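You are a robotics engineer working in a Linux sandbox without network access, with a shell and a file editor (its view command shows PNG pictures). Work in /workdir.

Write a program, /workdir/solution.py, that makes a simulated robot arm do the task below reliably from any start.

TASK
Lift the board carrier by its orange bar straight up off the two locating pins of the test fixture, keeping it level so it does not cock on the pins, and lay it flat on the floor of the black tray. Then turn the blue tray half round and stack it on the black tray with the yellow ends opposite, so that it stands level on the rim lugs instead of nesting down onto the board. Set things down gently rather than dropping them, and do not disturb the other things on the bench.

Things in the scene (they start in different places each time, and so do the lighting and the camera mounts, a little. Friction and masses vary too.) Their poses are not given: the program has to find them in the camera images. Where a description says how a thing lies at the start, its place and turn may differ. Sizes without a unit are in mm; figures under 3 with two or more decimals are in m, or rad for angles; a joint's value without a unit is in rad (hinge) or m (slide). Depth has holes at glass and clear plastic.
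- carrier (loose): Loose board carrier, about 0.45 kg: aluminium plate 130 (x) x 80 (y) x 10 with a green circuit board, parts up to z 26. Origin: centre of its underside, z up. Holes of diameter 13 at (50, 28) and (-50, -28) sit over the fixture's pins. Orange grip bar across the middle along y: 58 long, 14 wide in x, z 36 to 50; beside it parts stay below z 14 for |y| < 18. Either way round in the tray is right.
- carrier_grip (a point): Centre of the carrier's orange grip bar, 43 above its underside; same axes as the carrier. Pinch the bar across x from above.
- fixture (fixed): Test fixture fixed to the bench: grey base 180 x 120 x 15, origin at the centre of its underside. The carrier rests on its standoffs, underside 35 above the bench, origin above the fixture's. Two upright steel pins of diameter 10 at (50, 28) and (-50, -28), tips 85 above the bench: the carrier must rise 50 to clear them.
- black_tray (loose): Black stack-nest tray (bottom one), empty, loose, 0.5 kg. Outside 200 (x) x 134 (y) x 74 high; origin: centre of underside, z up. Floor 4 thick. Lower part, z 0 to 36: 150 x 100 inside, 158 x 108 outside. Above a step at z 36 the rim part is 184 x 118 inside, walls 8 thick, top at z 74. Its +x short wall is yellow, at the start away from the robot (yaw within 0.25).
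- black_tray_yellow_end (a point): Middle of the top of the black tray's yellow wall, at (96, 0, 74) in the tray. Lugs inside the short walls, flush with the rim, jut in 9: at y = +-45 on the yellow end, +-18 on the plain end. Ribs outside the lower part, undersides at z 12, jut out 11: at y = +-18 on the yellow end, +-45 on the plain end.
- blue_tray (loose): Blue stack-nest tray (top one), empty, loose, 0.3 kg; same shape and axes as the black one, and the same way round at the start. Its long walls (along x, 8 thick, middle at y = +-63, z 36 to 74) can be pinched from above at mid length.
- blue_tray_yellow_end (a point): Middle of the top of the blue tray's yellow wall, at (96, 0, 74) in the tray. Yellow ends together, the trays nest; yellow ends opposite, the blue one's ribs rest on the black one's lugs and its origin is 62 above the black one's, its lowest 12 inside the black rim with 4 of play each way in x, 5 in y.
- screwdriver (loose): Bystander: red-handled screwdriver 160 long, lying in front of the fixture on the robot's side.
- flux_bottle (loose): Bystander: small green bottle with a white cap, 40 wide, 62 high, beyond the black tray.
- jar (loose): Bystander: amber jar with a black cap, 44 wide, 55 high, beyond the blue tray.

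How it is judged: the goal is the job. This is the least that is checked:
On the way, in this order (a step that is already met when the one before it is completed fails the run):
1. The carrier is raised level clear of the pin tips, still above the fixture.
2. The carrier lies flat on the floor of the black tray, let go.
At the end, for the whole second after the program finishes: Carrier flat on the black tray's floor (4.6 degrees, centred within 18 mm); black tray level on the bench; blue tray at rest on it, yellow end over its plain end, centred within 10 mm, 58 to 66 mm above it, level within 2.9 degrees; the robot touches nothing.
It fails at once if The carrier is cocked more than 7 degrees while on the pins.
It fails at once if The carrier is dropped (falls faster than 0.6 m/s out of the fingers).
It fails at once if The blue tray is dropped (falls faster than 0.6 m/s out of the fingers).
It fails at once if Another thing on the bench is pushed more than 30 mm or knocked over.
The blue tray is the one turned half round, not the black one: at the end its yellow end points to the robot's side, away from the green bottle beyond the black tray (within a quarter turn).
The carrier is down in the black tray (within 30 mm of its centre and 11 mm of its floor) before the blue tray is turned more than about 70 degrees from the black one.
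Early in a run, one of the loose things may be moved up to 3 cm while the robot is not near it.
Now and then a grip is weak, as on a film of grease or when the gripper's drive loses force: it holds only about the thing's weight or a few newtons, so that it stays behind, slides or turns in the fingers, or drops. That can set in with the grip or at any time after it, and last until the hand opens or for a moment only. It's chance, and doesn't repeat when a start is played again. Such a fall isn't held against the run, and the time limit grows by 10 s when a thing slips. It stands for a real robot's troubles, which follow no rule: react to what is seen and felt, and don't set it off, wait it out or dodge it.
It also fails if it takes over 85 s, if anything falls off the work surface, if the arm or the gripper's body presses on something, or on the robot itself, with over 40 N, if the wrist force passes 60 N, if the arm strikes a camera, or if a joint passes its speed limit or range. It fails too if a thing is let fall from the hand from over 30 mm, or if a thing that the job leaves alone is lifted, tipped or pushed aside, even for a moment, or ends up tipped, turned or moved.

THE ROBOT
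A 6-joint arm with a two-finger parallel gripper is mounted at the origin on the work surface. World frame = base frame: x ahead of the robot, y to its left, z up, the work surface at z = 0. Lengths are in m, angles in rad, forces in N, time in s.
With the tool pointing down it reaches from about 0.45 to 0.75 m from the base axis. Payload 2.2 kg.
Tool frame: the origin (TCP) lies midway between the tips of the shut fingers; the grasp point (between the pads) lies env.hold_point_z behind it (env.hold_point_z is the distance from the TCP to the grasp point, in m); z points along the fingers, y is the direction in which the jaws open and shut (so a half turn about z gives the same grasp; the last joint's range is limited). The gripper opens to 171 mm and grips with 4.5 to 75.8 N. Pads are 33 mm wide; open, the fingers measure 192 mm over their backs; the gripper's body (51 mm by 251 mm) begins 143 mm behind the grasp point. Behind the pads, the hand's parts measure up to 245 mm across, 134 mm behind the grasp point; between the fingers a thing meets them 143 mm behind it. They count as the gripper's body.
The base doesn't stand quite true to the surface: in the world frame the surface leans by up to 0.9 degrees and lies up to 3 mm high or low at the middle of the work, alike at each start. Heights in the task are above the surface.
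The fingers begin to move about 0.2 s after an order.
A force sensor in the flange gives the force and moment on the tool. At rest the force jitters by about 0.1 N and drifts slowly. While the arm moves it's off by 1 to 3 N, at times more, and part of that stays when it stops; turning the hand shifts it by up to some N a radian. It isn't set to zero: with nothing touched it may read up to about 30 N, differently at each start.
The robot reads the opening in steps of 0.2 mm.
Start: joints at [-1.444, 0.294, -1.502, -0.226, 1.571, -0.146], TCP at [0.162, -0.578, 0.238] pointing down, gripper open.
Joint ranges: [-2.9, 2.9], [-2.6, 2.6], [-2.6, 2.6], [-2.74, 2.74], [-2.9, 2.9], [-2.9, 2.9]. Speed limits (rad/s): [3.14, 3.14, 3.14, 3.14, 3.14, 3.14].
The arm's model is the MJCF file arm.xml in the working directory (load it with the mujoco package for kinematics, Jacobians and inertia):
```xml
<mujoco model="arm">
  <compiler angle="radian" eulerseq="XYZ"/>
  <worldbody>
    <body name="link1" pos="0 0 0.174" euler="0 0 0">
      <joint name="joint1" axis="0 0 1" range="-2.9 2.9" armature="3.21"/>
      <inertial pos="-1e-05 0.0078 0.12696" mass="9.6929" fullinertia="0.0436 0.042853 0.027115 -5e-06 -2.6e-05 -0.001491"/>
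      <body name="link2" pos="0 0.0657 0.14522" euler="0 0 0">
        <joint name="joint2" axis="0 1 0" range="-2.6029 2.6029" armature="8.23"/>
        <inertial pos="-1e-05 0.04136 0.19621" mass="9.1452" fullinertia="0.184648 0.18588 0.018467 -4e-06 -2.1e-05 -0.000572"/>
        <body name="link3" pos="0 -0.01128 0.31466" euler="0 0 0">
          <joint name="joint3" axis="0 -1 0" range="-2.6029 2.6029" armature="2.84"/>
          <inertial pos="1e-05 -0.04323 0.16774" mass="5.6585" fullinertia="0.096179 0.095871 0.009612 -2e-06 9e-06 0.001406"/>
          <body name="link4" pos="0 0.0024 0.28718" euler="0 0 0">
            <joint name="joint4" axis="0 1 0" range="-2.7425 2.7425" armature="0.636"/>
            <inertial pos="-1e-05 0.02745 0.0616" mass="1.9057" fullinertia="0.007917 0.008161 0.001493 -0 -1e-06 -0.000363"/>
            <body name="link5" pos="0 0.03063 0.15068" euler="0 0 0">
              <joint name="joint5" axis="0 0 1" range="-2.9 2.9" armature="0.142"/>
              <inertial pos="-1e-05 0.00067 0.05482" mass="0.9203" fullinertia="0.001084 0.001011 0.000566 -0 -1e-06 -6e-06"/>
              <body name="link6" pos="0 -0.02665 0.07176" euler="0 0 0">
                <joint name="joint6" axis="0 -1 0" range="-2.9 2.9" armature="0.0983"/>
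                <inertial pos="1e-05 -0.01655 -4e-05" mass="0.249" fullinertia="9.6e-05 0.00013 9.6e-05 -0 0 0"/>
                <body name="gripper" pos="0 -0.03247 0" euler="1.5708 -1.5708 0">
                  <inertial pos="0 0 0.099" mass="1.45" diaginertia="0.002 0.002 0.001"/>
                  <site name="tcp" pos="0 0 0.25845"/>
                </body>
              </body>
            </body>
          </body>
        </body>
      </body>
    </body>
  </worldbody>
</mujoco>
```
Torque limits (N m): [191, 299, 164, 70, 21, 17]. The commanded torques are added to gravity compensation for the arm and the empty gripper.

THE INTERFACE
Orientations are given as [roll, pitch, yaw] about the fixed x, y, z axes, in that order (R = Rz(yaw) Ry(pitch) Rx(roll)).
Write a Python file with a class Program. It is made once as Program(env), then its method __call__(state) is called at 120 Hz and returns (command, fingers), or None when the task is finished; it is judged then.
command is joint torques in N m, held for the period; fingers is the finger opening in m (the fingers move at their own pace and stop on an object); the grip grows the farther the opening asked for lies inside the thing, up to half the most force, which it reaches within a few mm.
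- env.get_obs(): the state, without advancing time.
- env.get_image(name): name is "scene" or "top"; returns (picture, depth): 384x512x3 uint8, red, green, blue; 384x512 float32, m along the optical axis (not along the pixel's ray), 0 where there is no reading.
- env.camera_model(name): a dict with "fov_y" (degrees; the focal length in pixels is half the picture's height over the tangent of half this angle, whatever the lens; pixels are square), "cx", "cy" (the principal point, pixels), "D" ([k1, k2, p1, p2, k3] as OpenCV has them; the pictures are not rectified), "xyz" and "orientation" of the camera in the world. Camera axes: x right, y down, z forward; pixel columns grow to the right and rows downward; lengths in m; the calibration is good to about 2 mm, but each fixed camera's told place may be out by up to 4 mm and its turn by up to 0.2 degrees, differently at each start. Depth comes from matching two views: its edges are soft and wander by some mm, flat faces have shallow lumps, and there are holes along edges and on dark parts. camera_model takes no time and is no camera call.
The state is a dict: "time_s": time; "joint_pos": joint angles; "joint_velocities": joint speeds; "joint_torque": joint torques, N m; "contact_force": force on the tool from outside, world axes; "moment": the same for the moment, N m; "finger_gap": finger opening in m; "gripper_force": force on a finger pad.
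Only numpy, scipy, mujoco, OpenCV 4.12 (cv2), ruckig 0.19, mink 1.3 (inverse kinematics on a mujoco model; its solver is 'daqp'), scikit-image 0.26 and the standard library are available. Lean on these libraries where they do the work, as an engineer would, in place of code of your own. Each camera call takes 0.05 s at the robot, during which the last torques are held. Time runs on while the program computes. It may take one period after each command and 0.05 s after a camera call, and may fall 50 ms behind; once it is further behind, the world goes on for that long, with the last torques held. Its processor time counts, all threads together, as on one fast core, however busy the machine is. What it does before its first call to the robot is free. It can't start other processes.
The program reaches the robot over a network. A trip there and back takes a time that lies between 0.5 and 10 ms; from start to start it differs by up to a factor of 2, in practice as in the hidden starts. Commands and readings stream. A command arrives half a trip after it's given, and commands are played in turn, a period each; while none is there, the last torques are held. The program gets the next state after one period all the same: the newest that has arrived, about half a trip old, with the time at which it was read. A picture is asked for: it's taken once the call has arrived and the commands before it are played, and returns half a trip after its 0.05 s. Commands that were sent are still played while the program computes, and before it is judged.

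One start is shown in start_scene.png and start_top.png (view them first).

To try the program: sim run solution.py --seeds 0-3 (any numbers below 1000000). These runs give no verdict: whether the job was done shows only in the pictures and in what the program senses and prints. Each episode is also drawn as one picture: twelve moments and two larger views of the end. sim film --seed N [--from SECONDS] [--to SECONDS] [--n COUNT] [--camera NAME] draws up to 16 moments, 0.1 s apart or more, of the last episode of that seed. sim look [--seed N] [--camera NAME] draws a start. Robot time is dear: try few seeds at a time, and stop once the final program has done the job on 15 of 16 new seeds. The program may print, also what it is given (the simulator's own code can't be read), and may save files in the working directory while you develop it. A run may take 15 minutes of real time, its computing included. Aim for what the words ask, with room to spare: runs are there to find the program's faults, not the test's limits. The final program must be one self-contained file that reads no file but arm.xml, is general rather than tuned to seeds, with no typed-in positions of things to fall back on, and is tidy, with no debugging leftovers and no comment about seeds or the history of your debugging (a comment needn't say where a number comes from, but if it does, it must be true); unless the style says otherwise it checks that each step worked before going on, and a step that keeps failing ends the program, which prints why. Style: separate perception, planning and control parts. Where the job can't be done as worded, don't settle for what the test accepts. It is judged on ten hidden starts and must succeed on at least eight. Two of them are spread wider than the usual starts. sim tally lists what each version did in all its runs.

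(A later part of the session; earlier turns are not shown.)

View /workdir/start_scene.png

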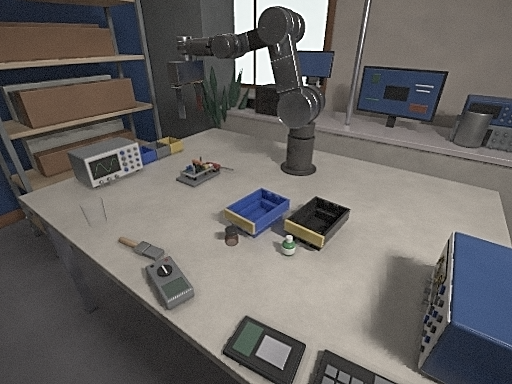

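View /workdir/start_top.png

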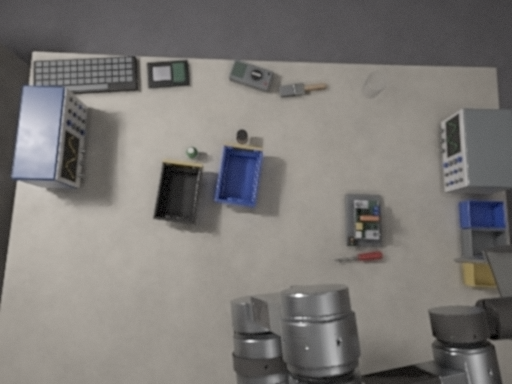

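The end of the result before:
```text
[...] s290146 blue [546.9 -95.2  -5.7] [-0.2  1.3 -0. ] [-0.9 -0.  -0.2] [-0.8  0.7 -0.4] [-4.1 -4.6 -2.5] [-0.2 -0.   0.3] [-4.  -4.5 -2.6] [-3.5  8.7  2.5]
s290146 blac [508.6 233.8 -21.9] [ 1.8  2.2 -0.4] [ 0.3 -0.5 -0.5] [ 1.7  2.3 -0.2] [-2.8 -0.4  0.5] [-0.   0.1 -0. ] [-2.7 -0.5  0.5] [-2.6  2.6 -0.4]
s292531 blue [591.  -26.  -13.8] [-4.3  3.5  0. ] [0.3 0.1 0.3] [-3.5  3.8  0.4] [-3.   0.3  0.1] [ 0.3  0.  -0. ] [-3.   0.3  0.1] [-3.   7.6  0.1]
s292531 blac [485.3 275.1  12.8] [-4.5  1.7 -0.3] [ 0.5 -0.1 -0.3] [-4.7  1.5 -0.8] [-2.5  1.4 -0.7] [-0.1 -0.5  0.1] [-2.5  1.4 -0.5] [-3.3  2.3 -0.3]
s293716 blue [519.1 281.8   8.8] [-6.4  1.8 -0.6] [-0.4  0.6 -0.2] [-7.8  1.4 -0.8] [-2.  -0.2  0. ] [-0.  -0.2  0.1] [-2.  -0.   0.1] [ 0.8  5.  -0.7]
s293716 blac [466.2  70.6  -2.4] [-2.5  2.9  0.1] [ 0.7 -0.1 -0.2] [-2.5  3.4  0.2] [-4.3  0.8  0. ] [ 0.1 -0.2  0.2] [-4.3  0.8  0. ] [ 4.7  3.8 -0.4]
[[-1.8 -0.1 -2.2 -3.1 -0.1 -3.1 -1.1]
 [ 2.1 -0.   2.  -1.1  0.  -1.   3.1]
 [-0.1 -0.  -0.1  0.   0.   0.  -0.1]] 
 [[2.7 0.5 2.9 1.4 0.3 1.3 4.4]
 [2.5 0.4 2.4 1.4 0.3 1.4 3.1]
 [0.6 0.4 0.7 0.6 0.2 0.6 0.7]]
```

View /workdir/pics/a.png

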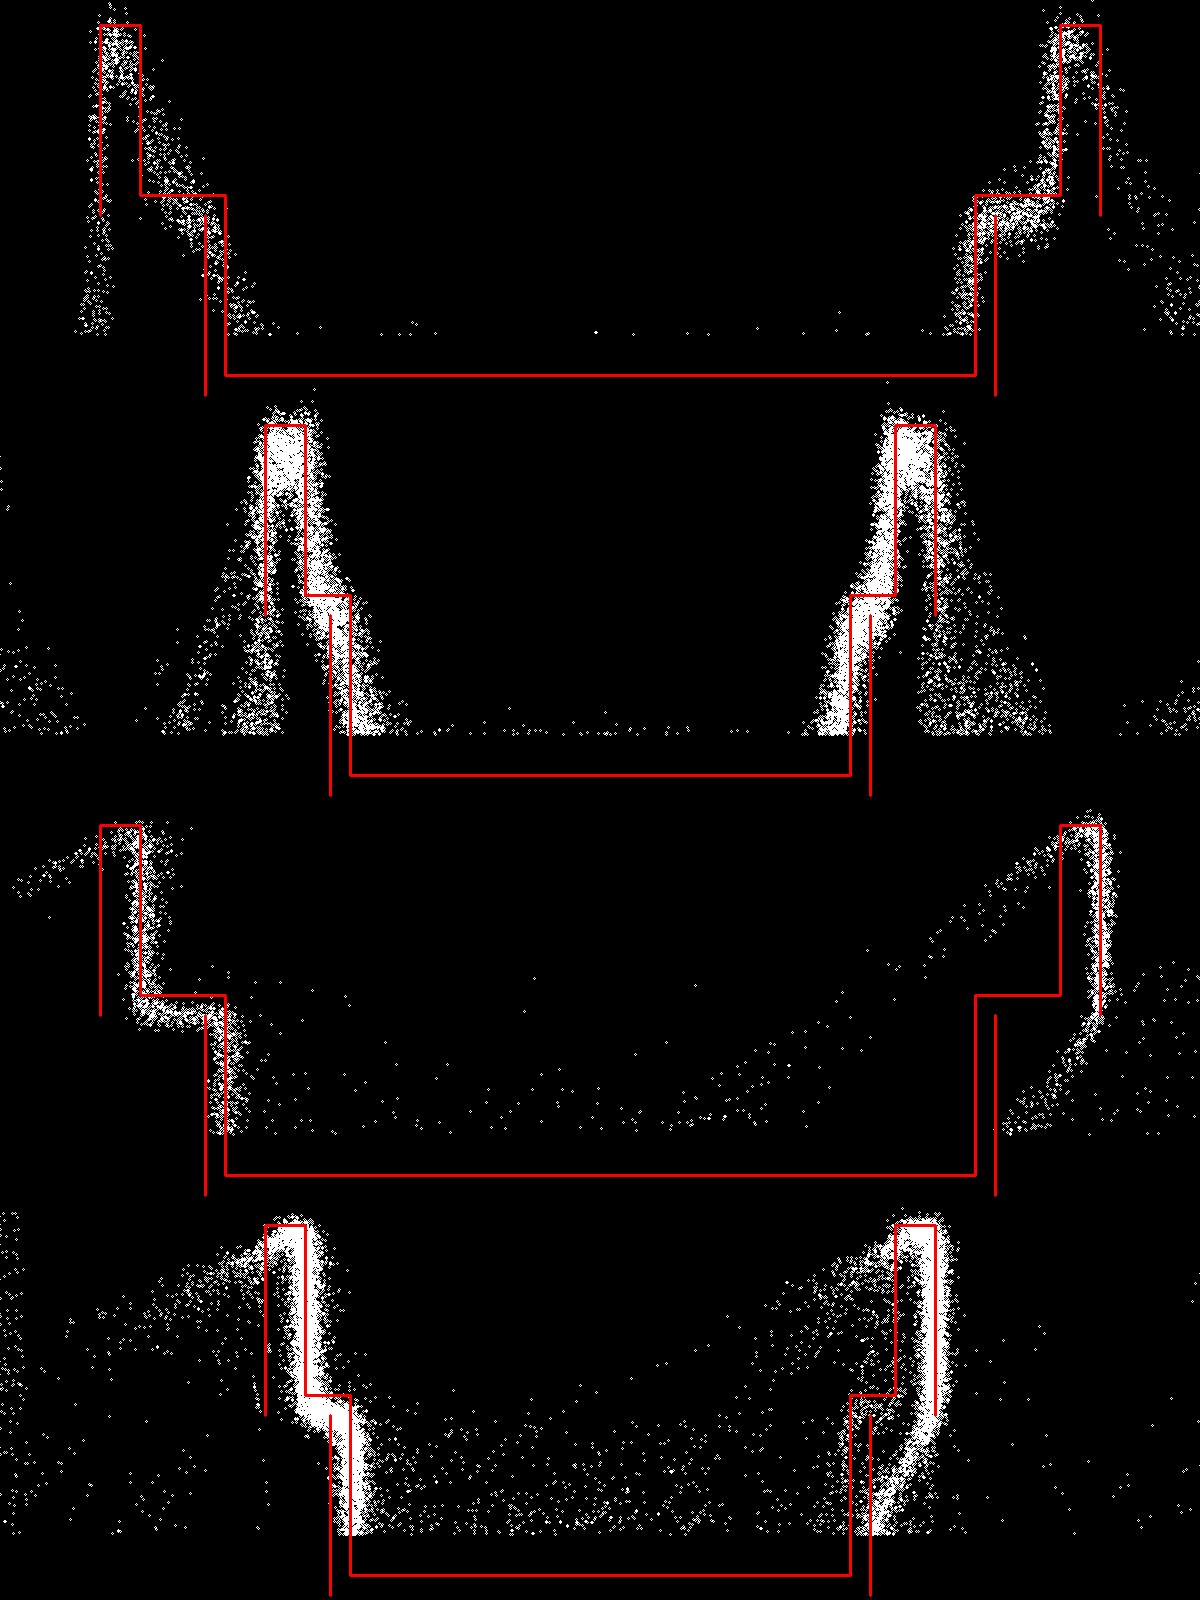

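```bash
cd /workdir; cat > dev/lin.py <<'EOF'
import numpy as np,mujoco
from scipy.linalg import expm
np.set_printoptions(suppress=True,precision=2,linewidth=200)
m=mujoco.MjModel.from_xml_path('arm.xml');d=mujoco.MjData(m);dt=1/120
B=m.dof_armature.copy();K=np.array([3100,5200,2640,1100,600,600.]);D=K*.005;b=np.array([1.4,3.2,1.7,.44,.13,.11])
def ana(q,kp,kd,ki,nd):
    d.qpos[:]=q;mujoco.mj_forward(m,d);M=np.zeros((6,6));mujoco.mj_fullM(m,d,M)
    J=np.zeros((6,6));mujoco.mj_jacSite(m,d,J[:3],J[3:],0)
    Ml=M-np.diag(B)+.45*J[:3].T@J[:3]+np.eye(6)*.001;Mi=np.linalg.inv(Ml);Bi=np.diag(1/B);Z=np.zeros((6,6));I=np.eye(6);Km=np.diag(K);Dm=np.diag(D)
    A=np.block([[Z,Z,I,Z,Z],[Z,Z,Z,I,Z],[-Mi@Km,Mi@Km,-Mi@Dm,Mi@Dm,Z],[Bi@Km,-Bi@Km,Bi@Dm,-Bi@(Dm+np.diag(b)),Bi],[Z]*5])
    E=expm(A*dt);n=30+6*nd;F=np.zeros((n,n));F[:24,:24]=E[:24,:24]
    U=np.zeros((6,n));U[:,:6]=-np.diag(kp);U[:,18:24]=-np.diag(kd);U[:,24:30]=np.diag(ki)
    F[24:30,24:30]=I;F[24:30,:6]=-dt*I
    if nd==0:F[:24]+=E[:24,24:]@U
    else:
        F[30:36]=U
        for k in range(1,nd):F[30+6*k:36+6*k,24+6*k:30+6*k]=I
        F[:24,n-6:]=E[:24,24:]
    z=np.linalg.eigvals(F);s=np.log(z[abs(z)>1e-6].astype(complex))/dt;ze=-s.real/abs(s);i=ze.argmin()
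    return round(ze[i],2),round(abs(s[i])),1e-3/np.diag(J@np.diag(1/kp)@J.T)[:3]
for kp,kd in(([1200,2400,1100,300,90,50],[110,250,95,21,4.5,2.8]),([1600,3200,1400,400,110,60],[130,300,110,24,5.2,3.2]),([1000,2200,900,250,70,40],[100,230,85,19,4,2.5])):
    kp=np.array(kp,float);kd=np.array(kd)
    for q in([0,.36,-2.4,-1.19,1.57,0],[0,.85,-.76,-.04,1.57,0]):
        print([ana(q,kp,kd,kp*3,nd)[:2] for nd in(0,1,2)],ana(q,kp,kd,kp*3,0)[2])
EOF
python dev/lin.py; python -c "
import ruckig;print([a for a in dir(ruckig) if a[0]!='_'])
import mink;print([a for a in dir(mink) if a[0]!='_'])"
```

```text
[(np.float64(0.24), 76), (np.float64(0.29), 81), (np.float64(0.19), 73)] [1.46 0.78 2.9 ]
[(np.float64(0.26), 81), (np.float64(0.3), 88), (np.float64(0.19), 91)] [2.24 0.63 1.58]
[(np.float64(0.25), 75), (np.float64(0.31), 139), (np.float64(0.16), 77)] [1.9  0.96 3.81]
[(np.float64(0.27), 79), (np.float64(0.23), 18), (np.float64(0.13), 18)] [2.96 0.79 2.07]
[(np.float64(0.24), 77), (np.float64(0.27), 81), (np.float64(0.2), 71)] [1.21 0.61 2.46]
[(np.float64(0.26), 81), (np.float64(0.28), 87), (np.float64(0.2), 90)] [1.86 0.5  1.35]
Traceback (most recent call last):
  File "<string>", line 2, in <module>
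    import ruckig;print([a for a in dir(ruckig) if a[0]!='_'])
    ^^^^^^^^^^^^^
ImportError: libstdc++.so.6: cannot open shared object file: No such file or directory
```

```bash
cd /workdir; python -c "
import numpy, mujoco, cv2
import ruckig;print([a for a in dir(ruckig) if a[0]!='_'])
import mink;print([a for a in dir(mink) if a[0]!='_'])"; python -c "import mujoco,ruckig;print('ok')"; python -c "import numpy,ruckig;print('ok')"
```

```text
['Bound', 'BrakeProfile', 'Continuous', 'ControlInterface', 'Discrete', 'DurationDiscretization', 'Error', 'ErrorExecutionTimeCalculation', 'ErrorInvalidInput', 'ErrorPositionalLimits', 'ErrorSynchronizationCalculation', 'Finished', 'InputParameter', 'No', 'OutputParameter', 'Phase', 'Position', 'Profile', 'Result', 'Ruckig', 'RuckigError', 'Synchronization', 'Time', 'TimeIfNecessary', 'Trajectory', 'Velocity', 'Working']
['AxisAlignTask', 'CollisionAvoidanceLimit', 'ComTask', 'Configuration', 'ConfigurationLimit', 'Constraint', 'DampingTask', 'DofFreezingTask', 'EqualityConstraintTask', 'FRAME_TO_ENUM', 'FRAME_TO_JAC_FUNC', 'FRAME_TO_POS_ATTR', 'FRAME_TO_XMAT_ATTR', 'FrameTask', 'FreeJointVelocityLimit', 'IntegrationTimestepNotSet', 'InvalidConstraint', 'InvalidDamping', 'InvalidFrame', 'InvalidGain', 'InvalidKeyframe', 'InvalidMocapBody', 'InvalidTarget', 'KineticEnergyRegularizationTask', 'Limit', 'LimitDefinitionError', 'LookAtTask', 'MatrixLieGroup', 'MinkError', 'NoSolutionFound', 'NotWithinConfigurationLimits', 'Objective', 'PostureTask', 'RelativeFrameTask', 'SE3', 'SO3', 'SUPPORTED_FRAMES', 'TargetNotSet', 'Task', 'TaskDefinitionError', 'UnsupportedFrame', 'VelocityLimit', 'build_ik', 'configuration', 'constants', 'custom_configuration_vector', 'exceptions', 'get_body_geom_ids', 'get_body_joint_ids', 'get_freejoint_dims', 'get_subtree_body_ids', 'get_subtree_geom_ids', 'get_subtree_joint_ids', 'lie', 'limits', 'move_mocap_to_frame', 'solve_ik', 'tasks', 'utils']
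ok
ok
```

```bash
cd /workdir; cat > solution.py <<'EOF'
"""Move the board carrier from its fixture into the black tray, then stack the blue tray on it.

Perception  fits box models of the things to the depth and colour pictures.
Planning    chooses grasps and set-down poses that the arm can reach.
Control     tracks jerk-limited hand motions, and feels for contact and for slips.
Program     runs the job, checking each step and trying again when one goes wrong.

Poses are 4x4 matrices in the bench frame, whose z = 0 is the work surface as the cameras see it.
"""
import itertools
from collections import deque
from dataclasses import dataclass

import numpy as np
import cv2
import mink
import mujoco
import ruckig
from scipy.ndimage import map_coordinates
from scipy.spatial import cKDTree
from scipy.spatial.transform import Rotation

DT = 1 / 120
MM = 1e-3

TRAY_HEIGHT = 74 * MM
TRAY_FLOOR = 4 * MM
TRAY_WIDTH = 134 * MM
TRAY_WALL = 8 * MM
STACK_RISE = 62 * MM
BAR_HEIGHT = 43 * MM
BAR_WIDTH = 14 * MM
PIN_TIPS = 85 * MM
PAD_WIDTH = 33 * MM
FINGER_THICKNESS = 10.5 * MM


class Setback(Exception):
    """A step went wrong, but can be tried again after a fresh look."""


class Failure(Exception):
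    """The job cannot go on."""


def pose_at(xyz=(0, 0, 0), rotvec=(0, 0, 0)):
    pose = np.eye(4)
    pose[:3, :3] = Rotation.from_rotvec(rotvec).as_matrix()
    pose[:3, 3] = xyz
    return pose


def turned(angle):
    return pose_at(rotvec=(0, 0, angle))


def raised(pose, rise):
    return pose_at((0, 0, rise)) @ pose


def at_height(pose, z):
    return raised(pose, z - pose[2, 3])


def to_local(pose, points):
    return (points - pose[:3, 3]) @ pose[:3, :3]


def from_local(pose, points):
    return points @ pose[:3, :3].T + pose[:3, 3]


def yaw_of(pose):
    return np.arctan2(pose[1, 0], pose[0, 0])


def tilt_of(pose):
    return np.arccos(np.clip(pose[2, 2], -1, 1))


def levelled(pose):
    return pose_at(pose[:3, 3], (0, 0, yaw_of(pose)))


def mean_pose(poses):
    poses = np.array(poses)
    return pose_at(poses[:, :3, 3].mean(0), Rotation.from_matrix(poses[:, :3, :3]).mean().as_rotvec())


def wrap(angle):
    return (angle + np.pi) % (2 * np.pi) - np.pi


def shift_between(a, b):
    return np.linalg.norm(a[:2, 3] - b[:2, 3])


def turn_between(a, b):
    return abs(wrap(yaw_of(a) - yaw_of(b)))


# ------------------------------------------------------------------------------------------------
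# Perception
# ------------------------------------------------------------------------------------------------

def wall_faces(x, y, z0, z1, outward=1):
    """The four upright faces of a box of half sizes x, y, as (low corner, high corner, normal)."""
    return ([((s * x, -y, z0), (s * x, y, z1), (s * outward, 0, 0)) for s in (1, -1)]
            + [((-x, s * y, z0), (x, s * y, z1), (0, s * outward, 0)) for s in (1, -1)])


def top_face(x0, x1, y0, y1, z):
    return [((x0, y0, z), (x1, y1, z), (0, 0, 1))]


def ledge_faces(x, y, inner_x, inner_y, z):
    return (top_face(inner_x, x, -y, y, z) + top_face(-x, -inner_x, -y, y, z)
            + top_face(-x, x, inner_y, y, z) + top_face(-x, x, -y, -inner_y, z))


class Shape:
    """What a thing looks like; sizes are given in mm.

    faces      rectangles that the depth points are fitted to
    landmarks  those faces that must be seen for a fit to count
    outline    boxes (half x, half y, bottom, top) whose silhouette shows in the colour picture
    ink        weights on red, green and blue whose sum rises outward across that silhouette
    ink_end    x beyond which the thing has another colour
    """

    def __init__(self, faces, landmarks, outline, ink, ink_end, level_within):
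        low, high, self.normal = (np.array(column, float) for column in zip(*(faces + landmarks)))
        self.low, self.high = low * MM, high * MM
        self.landmarks = MM * np.array([
            point for a, b, _ in landmarks
            for point in itertools.product(*(np.arange(u + min(4, v - u), v + 1, 10) for u, v in zip(a, b)))])
        self.outline = MM * np.array(outline, float)
        self.ink = np.array(ink, np.float32)
        self.ink_end = ink_end * MM
        self.level_within = np.radians(level_within)

    def surrounds(self, local, margin):
        return ((local > self.low.min(0) - margin) & (local < self.high.max(0) + margin)).all(1)

    def offsets(self, local, eye):
        """Vectors to the points from the nearest face that is turned to the eye."""
        front = ((eye - self.low) * self.normal).sum(1) > 0
        offsets = local[:, None] - np.clip(local[:, None], self.low[front], self.high[front])
        nearest = np.einsum('ijk,ijk->ij', offsets, offsets).argmin(1)
        return offsets[np.arange(len(local)), nearest]

    def corners(self):
        return [np.array(list(itertools.product((-x, x), (-y, y), (z0, z1)))) for x, y, z0, z1 in self.outline]


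TRAY = Shape(
    faces=(wall_faces(100, 67, 32, 74) + wall_faces(92, 59, 36, 74, -1) + ledge_faces(92, 59, 75, 50, 36)
           + wall_faces(79, 54, 0, 32) + wall_faces(75, 50, 4, 36, -1) + top_face(-75, 75, -50, 50, 4)),
    landmarks=ledge_faces(100, 67, 92, 59, 74),
    outline=[(100, 67, 32, 74), (79, 54, 0, 32)], ink=(1, 0, 0), ink_end=76, level_within=3)
CARRIER = Shape(
    faces=wall_faces(65, 40, 0, 12) + wall_faces(7, 29, 36, 50),
    landmarks=top_face(-65, -7, -40, 40, 12) + top_face(7, 65, -40, 40, 12) + top_face(-7, 7, -29, 29, 50),
    outline=[(7, 29, 36, 50)], ink=(-2, 1, 1), ink_end=65, level_within=6)


class Camera:
    def __init__(self, env, name):
        self.env, self.name = env, name
        model = env.camera_model(name)
        self.pose = pose_at(model['xyz'], Rotation.from_euler('xyz', model['orientation']).as_rotvec())
        _, depth = env.get_image(name)
        height, width = depth.shape
        focal = height / 2 / np.tan(np.radians(model['fov_y']) / 2)
        self.matrix = np.array([[focal, 0, model['cx']], [0, focal, model['cy']], [0, 0, 1]])
        self.distortion = np.asarray(model['D'], float)
        pixels = np.stack(np.meshgrid(np.arange(width), np.arange(height)), -1).reshape(-1, 1, 2)
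        rays = cv2.undistortPoints(pixels.astype(np.float32), self.matrix, self.distortion)[:, 0]
        self.rays = np.c_[rays, np.ones(len(rays), np.float32)]
        self.bench = self._fit_bench(self.cloud(depth)[depth.ravel() > 0])
        self.pose = np.linalg.inv(self.bench) @ self.pose

    @staticmethod
    def _fit_bench(points):
        """The bench frame in the world, from the plane that most points in the work area lie on."""
        points = points[in_work_area(points) & (abs(points[:, 2]) < 25 * MM)][::3]
        basis = np.c_[points[:, :2], np.ones(len(points))]
        near = np.ones(len(points), bool)
        for gate in (8 * MM, 5 * MM, 4 * MM, 4 * MM):
            plane = np.linalg.lstsq(basis[near], points[near, 2], rcond=None)[0]
            near = abs(basis @ plane - points[:, 2]) < gate
        return pose_at((0, 0, plane[2]), (plane[1], -plane[0], 0))

    def cloud(self, depth):
        return from_local(self.pose.astype(np.float32), self.rays * depth.reshape(-1, 1))

    def project(self, points):
        return cv2.projectPoints(to_local(self.pose, points), np.zeros(3), np.zeros(3),
                                 self.matrix, self.distortion)[0][:, 0]

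    def look(self):
        return View(self, *self.env.get_image(self.name))


def in_work_area(points):
    reach = np.hypot(points[:, 0], points[:, 1])
    return (reach > 0.3) & (reach < 0.88) & (points[:, 0] > 0.45 * reach)


class View:
    """One picture, with the depth points that stand above the bench sorted by colour."""

    def __init__(self, camera, picture, depth):
        self.camera, self.picture = camera, picture
        self.eye = camera.pose[:3, 3]
        points, colours = camera.cloud(depth), picture.reshape(-1, 3)
        seen = (depth.ravel() > 0) & in_work_area(points)
        bench_colour = np.median(colours[seen & (points[:, 2] < 4 * MM)][::20], axis=0)
        self.pixels = np.flatnonzero(seen & (points[:, 2] > 7 * MM) & (points[:, 2] < 0.24))
        self.points = points[self.pixels].astype(float)
        red, green, blue = (colours[self.pixels] / bench_colour).T
        self.blue = (blue > 1.25 * red) & (blue - red > 0.08)
        self.yellow = (green > 1.2 * blue) & (red > 0.95 * green) & (red < 1.2 * green) & (green > 0.3)
        self.orange = (red > 1.2 * green) & (green > 1.07 * blue) & (red > 0.45)
        self.dark = ~self.blue & (np.maximum(red, green) < 0.68)

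    def mask(self, chosen):
        mask = np.zeros(self.picture.shape[:2], np.uint8)
        mask.flat[self.pixels[chosen]] = 1
        return mask

    def blobs(self, chosen, min_size):
        """The chosen points in groups that hang together in the picture, largest first."""
        labels = cv2.connectedComponents(cv2.dilate(self.mask(chosen), np.ones((2, 2), np.uint8)))[1]
        labels = labels.ravel()[self.pixels[chosen]]
        sizes = np.bincount(labels)
        return [self.points[chosen][labels == k] for k in np.argsort(-sizes)[:4] if sizes[k] >= min_size]

    def points_beside(self, shape, pose):
        """The points that are clear of a thing's blurred image."""
        image = np.zeros(self.picture.shape[:2], np.uint8)
        corners = self.camera.project(from_local(pose, np.vstack(shape.corners())))
        cv2.fillConvexPoly(image, cv2.convexHull(corners.round().astype(np.int32)), 1)
        return self.points[cv2.dilate(image, np.ones((7, 7), np.uint8)).ravel()[self.pixels] == 0]


def fit_depth(shape, points, eye, pose, gates):
    """Iterative closest points, with one step per gate. Gives the pose and the share of points explained."""
    for gate in gates:
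        local = to_local(pose, points)
        offsets = shape.offsets(local, to_local(pose, eye))
        distance = np.linalg.norm(offsets, axis=1) + 1e-9
        normal = offsets / distance[:, None]
        weight = np.clip(1 - (distance / gate) ** 2, 0, 1)
        jacobian = np.c_[normal, np.cross(local, normal)] * weight[:, None]
        damping = np.diag([1, 1, 1, 0.005, 0.005, 0.005])
        step = np.linalg.solve(jacobian.T @ jacobian + damping, jacobian.T @ (distance * weight))
        pose = pose @ pose_at(step[:3], step[3:])
    return pose, weight.mean()


def silhouette(shape, camera, pose):
    """Points along the shape's silhouette in its own frame, and their outward normals in the picture."""
    boxes = shape.corners()
    images = [camera.project(from_local(pose, box)).astype(np.float32) for box in boxes]
    points, normals = [], []
    for box, image in zip(boxes, images):
        others = [cv2.convexHull(other) for other in images if other is not image]
        ring = cv2.convexHull(image, returnPoints=False)[:, 0]
        for a, b in zip(ring, np.roll(ring, -1)):
            along = image[b] - image[a]
            length = np.linalg.norm(along)
            for share in np.arange(1.5, length - 1, 1.5) / length:
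                point, pixel = box[a] + share * (box[b] - box[a]), image[a] + share * along
                if point[0] < shape.ink_end and all(
                        cv2.pointPolygonTest(other, pixel.tolist(), True) < -1 for other in others):
                    points.append(point)
                    normals.append((along[1] / length, -along[0] / length))
    return np.array(points), np.array(normals)


def fit_outline(shape, view, pose):
    """Correct a depth fit across the line of sight and in yaw, where colour edges are the sharper cue."""
    camera = view.camera
    points, normals = silhouette(shape, camera, pose)
    if len(points) < 8:
        return pose
    ink = cv2.GaussianBlur(view.picture.astype(np.float32) @ shape.ink, (0, 0), 0.7)
    search = np.linspace(-3, 3, 25)
    start = camera.project(from_local(pose, points))
    lines = start[:, None] + normals[:, None] * search[:, None]
    profile = map_coordinates(ink, (lines[..., 1], lines[..., 0]), order=1)
    rise = np.clip(profile[:, 4:] - profile[:, :-4], 0, None)
    crest = np.clip(rise - 0.7 * rise.max(1, keepdims=True), 0, None)
    found = crest @ search[2:-2] / (crest.sum(1) + 1e-6)
    strength = np.clip((rise.max(1) - 4) / 16, 0, 1)

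    sight = pose[:3, 3] - view.eye
    across = np.linalg.svd(sight[None])[2][1:]

    def moved(step):
        return pose_at(step[:2] @ across * MM) @ pose @ turned(np.radians(step[2]))

    jacobian = np.stack([((camera.project(from_local(moved(unit), points)) - start) * normals).sum(1)
                         for unit in np.eye(3)], 1)
    step = np.zeros(3)
    for gate in (4, 2.5, 1.5, 1.2, 1.2):
        weight = strength * np.clip(1 - ((found - jacobian @ step) / gate) ** 2, 0, 1)
        weighted = jacobian * weight[:, None]
        step = np.linalg.solve(weighted.T @ weighted + np.diag([0.05, 0.05, 0.3]), weighted.T @ (found * weight))
    return moved(step)


def thinned(points, count):
    return points[np.linspace(0, len(points) - 1, min(count, len(points))).astype(int)]


def best_fit(shape, view, chosen, guesses):
    """Fit a shape to the chosen points from several guesses at one place.

    Gives the best pose and the share of the shape's landmarks seen there.
    """
    points = view.points[chosen]
    points = points[shape.surrounds(to_local(guesses[0], points), 40 * MM)]
    if len(points) < 40:
        return guesses[0], 0.0
    few = thinned(points, 250)
    pose, _ = max((fit_depth(shape, few, view.eye, guess, MM * np.array([22, 18, 14, 11, 8, 7, 6, 5]))
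                   for guess in guesses), key=lambda fit: fit[1])
    pose, _ = fit_depth(shape, thinned(points, 900), view.eye, pose, [6 * MM] * 6)
    distance, _ = cKDTree(points).query(from_local(pose, shape.landmarks))
    if tilt_of(pose) < shape.level_within:
        pose = levelled(pose)
    return fit_outline(shape, view, fit_outline(shape, view, pose)), np.mean(distance < 8 * MM)


def tray_guesses(blob):
    """Poses of a tray, level or leaning, whose rim would be the top of the blob."""
    centre, size, angle = cv2.minAreaRect((blob[:, :2] / MM).astype(np.float32))
    yaw = np.radians(angle + 90 * (size[1] > size[0]))
    rim = pose_at((centre[0] * MM, centre[1] * MM, np.percentile(blob[:, 2], 90)), (0, 0, yaw))
    normal = np.linalg.eigh(np.cov(blob.T))[1][:, 0]
    lean = np.cross((0, 0, 1), normal * np.sign(normal[2]))
    leaning = pose_at((*rim[:2, 3], blob[:, 2].mean() + 25 * MM), lean) @ turned(yaw)
    return [top @ pose_at((0, 0, -TRAY_HEIGHT)) for top in (rim, leaning)]


def carrier_guesses(blob):
    """Poses of a carrier, rolled this way or that, whose grip bar would be the blob."""
    axis = np.linalg.eigh(np.cov(blob.T))[1][:, 2]
    bar = (pose_at(blob.mean(0), (0, 0, np.arctan2(-axis[0], axis[1])))
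           @ pose_at(rotvec=(np.arcsin(axis[2]), 0, 0)))
    return [bar @ pose_at(rotvec=(0, roll, 0)) @ pose_at((0, 0, -46 * MM)) for roll in (0, 0.45, -0.45)]


@dataclass
class Sighting:
    """A thing's pose as both cameras see it, and as the scene camera alone does."""
    pose: np.ndarray
    scene_pose: np.ndarray

    def moved_to(self, scene_pose):
        return Sighting(pose_at(self.pose[:3, 3] - self.scene_pose[:3, 3]) @ scene_pose, scene_pose)


class Perception:
    """Finds things with both cameras while the arm is aside, and follows them with the scene camera."""

    SHAPES = {'carrier': CARRIER, 'black tray': TRAY, 'blue tray': TRAY}
    FOUND, FOLLOWED = 0.6, 0.3

    def __init__(self, env):
        self.cameras = Camera(env, 'top'), Camera(env, 'scene')
        self.bench = mean_pose([camera.bench for camera in self.cameras])
        self.top = self.scene = None

    def survey(self):
        self.top, self.scene = (camera.look() for camera in self.cameras)

    def glance(self):
        self.scene = self.cameras[1].look()

    @staticmethod
    def _points_of(name, view):
        return view.blue | view.yellow if name == 'blue tray' else ~view.blue

    def _guesses(self, name):
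        top = self.top
        if name == 'carrier':
            return [carrier_guesses(blob) for blob in top.blobs(top.orange & (top.points[:, 2] > 25 * MM), 15)]
        height = top.points[:, 2]
        chosen = top.blue if name == 'blue tray' else top.dark & (height > 56 * MM) & (height < 85 * MM)
        return [tray_guesses(blob) for blob in top.blobs(chosen, 150)]

    def _yellow_end_ahead(self, pose):
        local = np.vstack([to_local(pose, view.points[view.yellow]) for view in (self.top, self.scene)])
        x = local[TRAY.surrounds(local, 6 * MM) & (local[:, 2] > 45 * MM), 0]
        return pose if (x > 84 * MM).sum() >= (x < -84 * MM).sum() else pose @ turned(np.pi)

    def find(self, name):
        """Search the last survey for a thing. Gives a Sighting, or None."""
        shape, chosen = self.SHAPES[name], self._points_of(name, self.top)
        fits = [best_fit(shape, self.top, chosen, guesses) for guesses in self._guesses(name)]
        pose, seen = max(fits, key=lambda fit: fit[1], default=(None, 0))
        if seen < self.FOUND:
            return None
        if shape is TRAY:
            pose, _ = best_fit(shape, self.top, chosen, [self._yellow_end_ahead(pose)])
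        scene_pose = self.follow(name, pose)
        if scene_pose is None or shift_between(pose, scene_pose) > 20 * MM:
            return Sighting(pose, pose)
        return Sighting(mean_pose([pose, scene_pose]), scene_pose)

    def follow(self, name, pose, spread=0.0):
        """A thing's pose in the last scene picture, searched for near the given one; or None."""
        shifts = [(0, 0)] + [(spread * np.cos(a), spread * np.sin(a)) for a in np.arange(6) * np.pi / 3 if spread]
        pose, seen = best_fit(self.SHAPES[name], self.scene, self._points_of(name, self.scene),
                              [pose_at((x, y, 0)) @ pose for x, y in shifts])
        return pose if seen >= self.FOLLOWED else None
EOF
cat > dev/t1.py <<'EOF'
import sys,glob,pickle,time;sys.path.insert(0,'.')
from solution import *
np.set_printoptions(suppress=True,precision=1,linewidth=200)
class Env:
    def __init__(s,f):s.d=pickle.load(open(f,'rb'));s.i=0
    def camera_model(s,n):return s.d[n+'_m']
    def get_image(s,n):return s.d[n][s.i]
def v(p):return np.r_[p[:3,3]*1e3,np.degrees([yaw_of(p),tilt_of(p)])]
def draw(view,shape,pose,S=6):
    c=view.camera.project(pose[None,:3,3]+[0,0,.04])[0].astype(int);h=45 if shape is TRAY else 22;S=270//(2*h)
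    im=cv2.resize(view.picture[c[1]-h:c[1]+h,c[0]-h:c[0]+h,::-1],(270,270),interpolation=cv2.INTER_CUBIC)
    pts,n=silhouette(shape,view.camera,pose)
    if len(pts):
      for u in (view.camera.project(from_local(pose,pts))-c+h+.5)*270/(2*h)-.5: cv2.circle(im,tuple(u.round().astype(int)),1,(0,255,0),-1)
    return im
if __name__=='__main__':
  D={};rows=[]
  for f in sorted(glob.glob('data/[ps]*.pkl')):
    e=Env(f);t=time.process_time();P=Perception(e);t1=time.process_time();P.survey();t2=time.process_time();out=[];row=[]
    for n in P.SHAPES:
        s=P.find(n)
        if s is None: print(f,n,'NONE');continue
        d=2*(v(s.scene_pose)-v(s.pose));d[3]=(d[3]+180)%360-180;D.setdefault(n,[]).append(d);out+=[v(s.pose),d]
        tp=s.pose@np.linalg.inv(s.scene_pose)@s.pose
        row+=[draw(P.top,P.SHAPES[n],tp),draw(P.scene,P.SHAPES[n],s.scene_pose)]
    rows.append(np.hstack(row))
    print(f[5:11],*out,np.round([t1-t,t2-t1,time.process_time()-t2],3)*1e3)
  for n in D:print(n,np.mean(D[n],0),np.std(D[n],0))
  print('blue-black',np.std(np.array(D['blue tray'])-D['black tray'],0),'car-black',np.std(np.array(D['carrier'])-D['black tray'],0))
  cv2.imwrite('pics/a.png',np.vstack(rows[:6]))
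EOF
OPENBLAS_NUM_THREADS=1 python dev/t1.py
```

View /workdir/pics/a.png

```text
data/p0.pkl blue tray NONE
p0.pkl [ 420.1  363.4   33.9 -165.1    0. ] [ 2.3 -6.6 -0.6  0.5 -0. ] [ 421.9 -228.1    0.6    6.7    0. ] [ 4.4 -9.9 -6.7 -0.3  0. ] [ 88.  19. 189.]
data/p1.pkl blue tray NONE
p1.pkl [ 412.6 -307.5   33.6  -17.2    0. ] [-10.8  -2.4   0.7   0.3   0. ] [445.4 287.3   0.9   4.6   0. ] [-10.4   2.5  -4.9   0.3   0. ] [ 83.  23. 201.]
data/s253968.pkl black tray NONE
data/s253968.pkl blue tray NONE
s25396 [ 569.9 -398.4   34.2  -10.3    0. ] [-7.6  2.2  0.7 -2.7  0. ] [ 76.  18. 141.]
data/s257509.pkl blue tray NONE
s25750 [661.4   9.   34.5 -15.4   0. ] [-0.7  0.2  1.1 -0.4  0. ] [480.7 353.    0.7  -8.1   0. ] [-1.5  7.1 -3.4  0.5  0. ] [ 70.  23. 195.]
data/s262140.pkl blue tray NONE
s26214 [553.3 -20.3  33.8 -19.5   0. ] [-5.6 -6.4 -0.7  7.8  0. ] [ 490.5 -187.1    1.5   10.3    0. ] [-5.7 -0.8 -7.4 -0.5  0. ] [ 78.  18. 182.]
data/s263928.pkl blue tray NONE
s26392 [ 525.7 -106.    34.6  -16.2    3.1] [-0.3 -6.6  0.6 -0.2 -6.3] [ 460.2 -263.3    1.2   -5.7    0. ] [-0.2 -3.4 -6.7  0.4 -0. ] [ 76.  22. 183.]
data/s264918.pkl blue tray NONE
s26491 [ 527.1 -247.    32.6 -171.8    4.7] [-11.5  -5.4   1.7   2.1  -9.4] [426.3 282.5   0.9   7.6   0. ] [-12.8   4.6  -4.8   1.4  -0. ] [ 77.  18. 179.]
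data/s265656.pkl black tray NONE
data/s265656.pkl blue tray NONE
s26565 [ 548.8 -297.3   33.4   -7.5    0. ] [ 1.6 -2.5  0.1  0.2  0. ] [ 72.  22. 150.]
data/s266526.pkl blue tray NONE
s26652 [592.2  71.8  34.  -15.5   0. ] [-11.3   1.1   0.1   1.6   0. ] [451.8 325.3   0.7 -13.7   0. ] [-8.   5.6 -4.3  0.1  0. ] [ 77.  21. 174.]
data/s276360.pkl blue tray NONE
s27636 [ 494.1 -161.7   33.4  -11.1    0. ] [ 0.   1.1 -1.8 -0.3  0. ] [480.4 331.9   0.7   1.8   0. ] [ 0.6  4.6 -5.4  0.5  0. ] [ 70.  18. 198.]
data/s279801.pkl blue tray NONE
s27980 [385.7 333.9  35.5   2.6   0. ] [-3.8 -1.2  2.2 -0.4  0. ] [ 521.3 -281.3    1.6  -13.8    0. ] [-4.6  1.6 -7.6  0.2  0. ] [ 80.  22. 176.]
data/s287198.pkl blue tray NONE
s28719 [ 419.3  228.6   35.  -168.4    0. ] [-2.3 -5.3 -0.3 -0.9  0. ] [ 533.5 -177.6    1.9   24.6    0. ] [-3.5  2.9 -6.7  0.1  0. ] [ 74.  19. 196.]
data/s287725.pkl blue tray NONE
s28772 [ 518.8   73.7   34.8 -170.     0. ] [-4.   2.1  3.5 -0.8  0. ] [ 473.9 -393.6   -1.1   -8.3    0. ] [-2.6  2.5 -1.  -0.2  0. ] [ 85.  20. 188.]
data/s290146.pkl blue tray NONE
s29014 [ 529.4 -320.9   34.2   -8.7    0. ] [-7.3  0.3 -1.1 -0.1 -0. ] [506.3 233.6   1.1 -22.1   0. ] [-3.3  2.7 -4.7  0.2  0. ] [ 73.  23. 191.]
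data/s292531.pkl blue tray NONE
s29253 [ 624.2 -193.2   34.1  -12.     0. ] [-3.5  5.1  0.2 -1.9  0. ] [483.2 274.9   1.2  12.6   0. ] [-4.5  4.  -4.9  0.3 -0. ] [ 84.  19. 188.]
data/s293716.pkl blue tray NONE
s29371 [ 605.2 -200.9   27.7  -12.9   29.9] [-3.  10.3 -1.   9.   4. ] [467.6  71.    1.3  -2.2   0. ] [ 2.9  3.1 -6.1 -0.3  0. ] [ 83.  23. 205.]
carrier [-4.3 -0.9  0.3  0.9 -0.7] [4.3 4.5 1.3 3.1 2.9]
black tray [-3.5  1.9 -5.3  0.2  0. ] [4.6 4.1 1.7 0.5 0. ]
Traceback (most recent call last):
  File "/workdir/dev/t1.py", line 29, in <module>
    print('blue-black',np.std(np.array(D['blue tray'])-D['black tray'],0),'car-black',np.std(np.array(D['carrier'])-D['black tray'],0))
                                       ~^^^^^^^^^^^^^
KeyError: 'blue tray'
```

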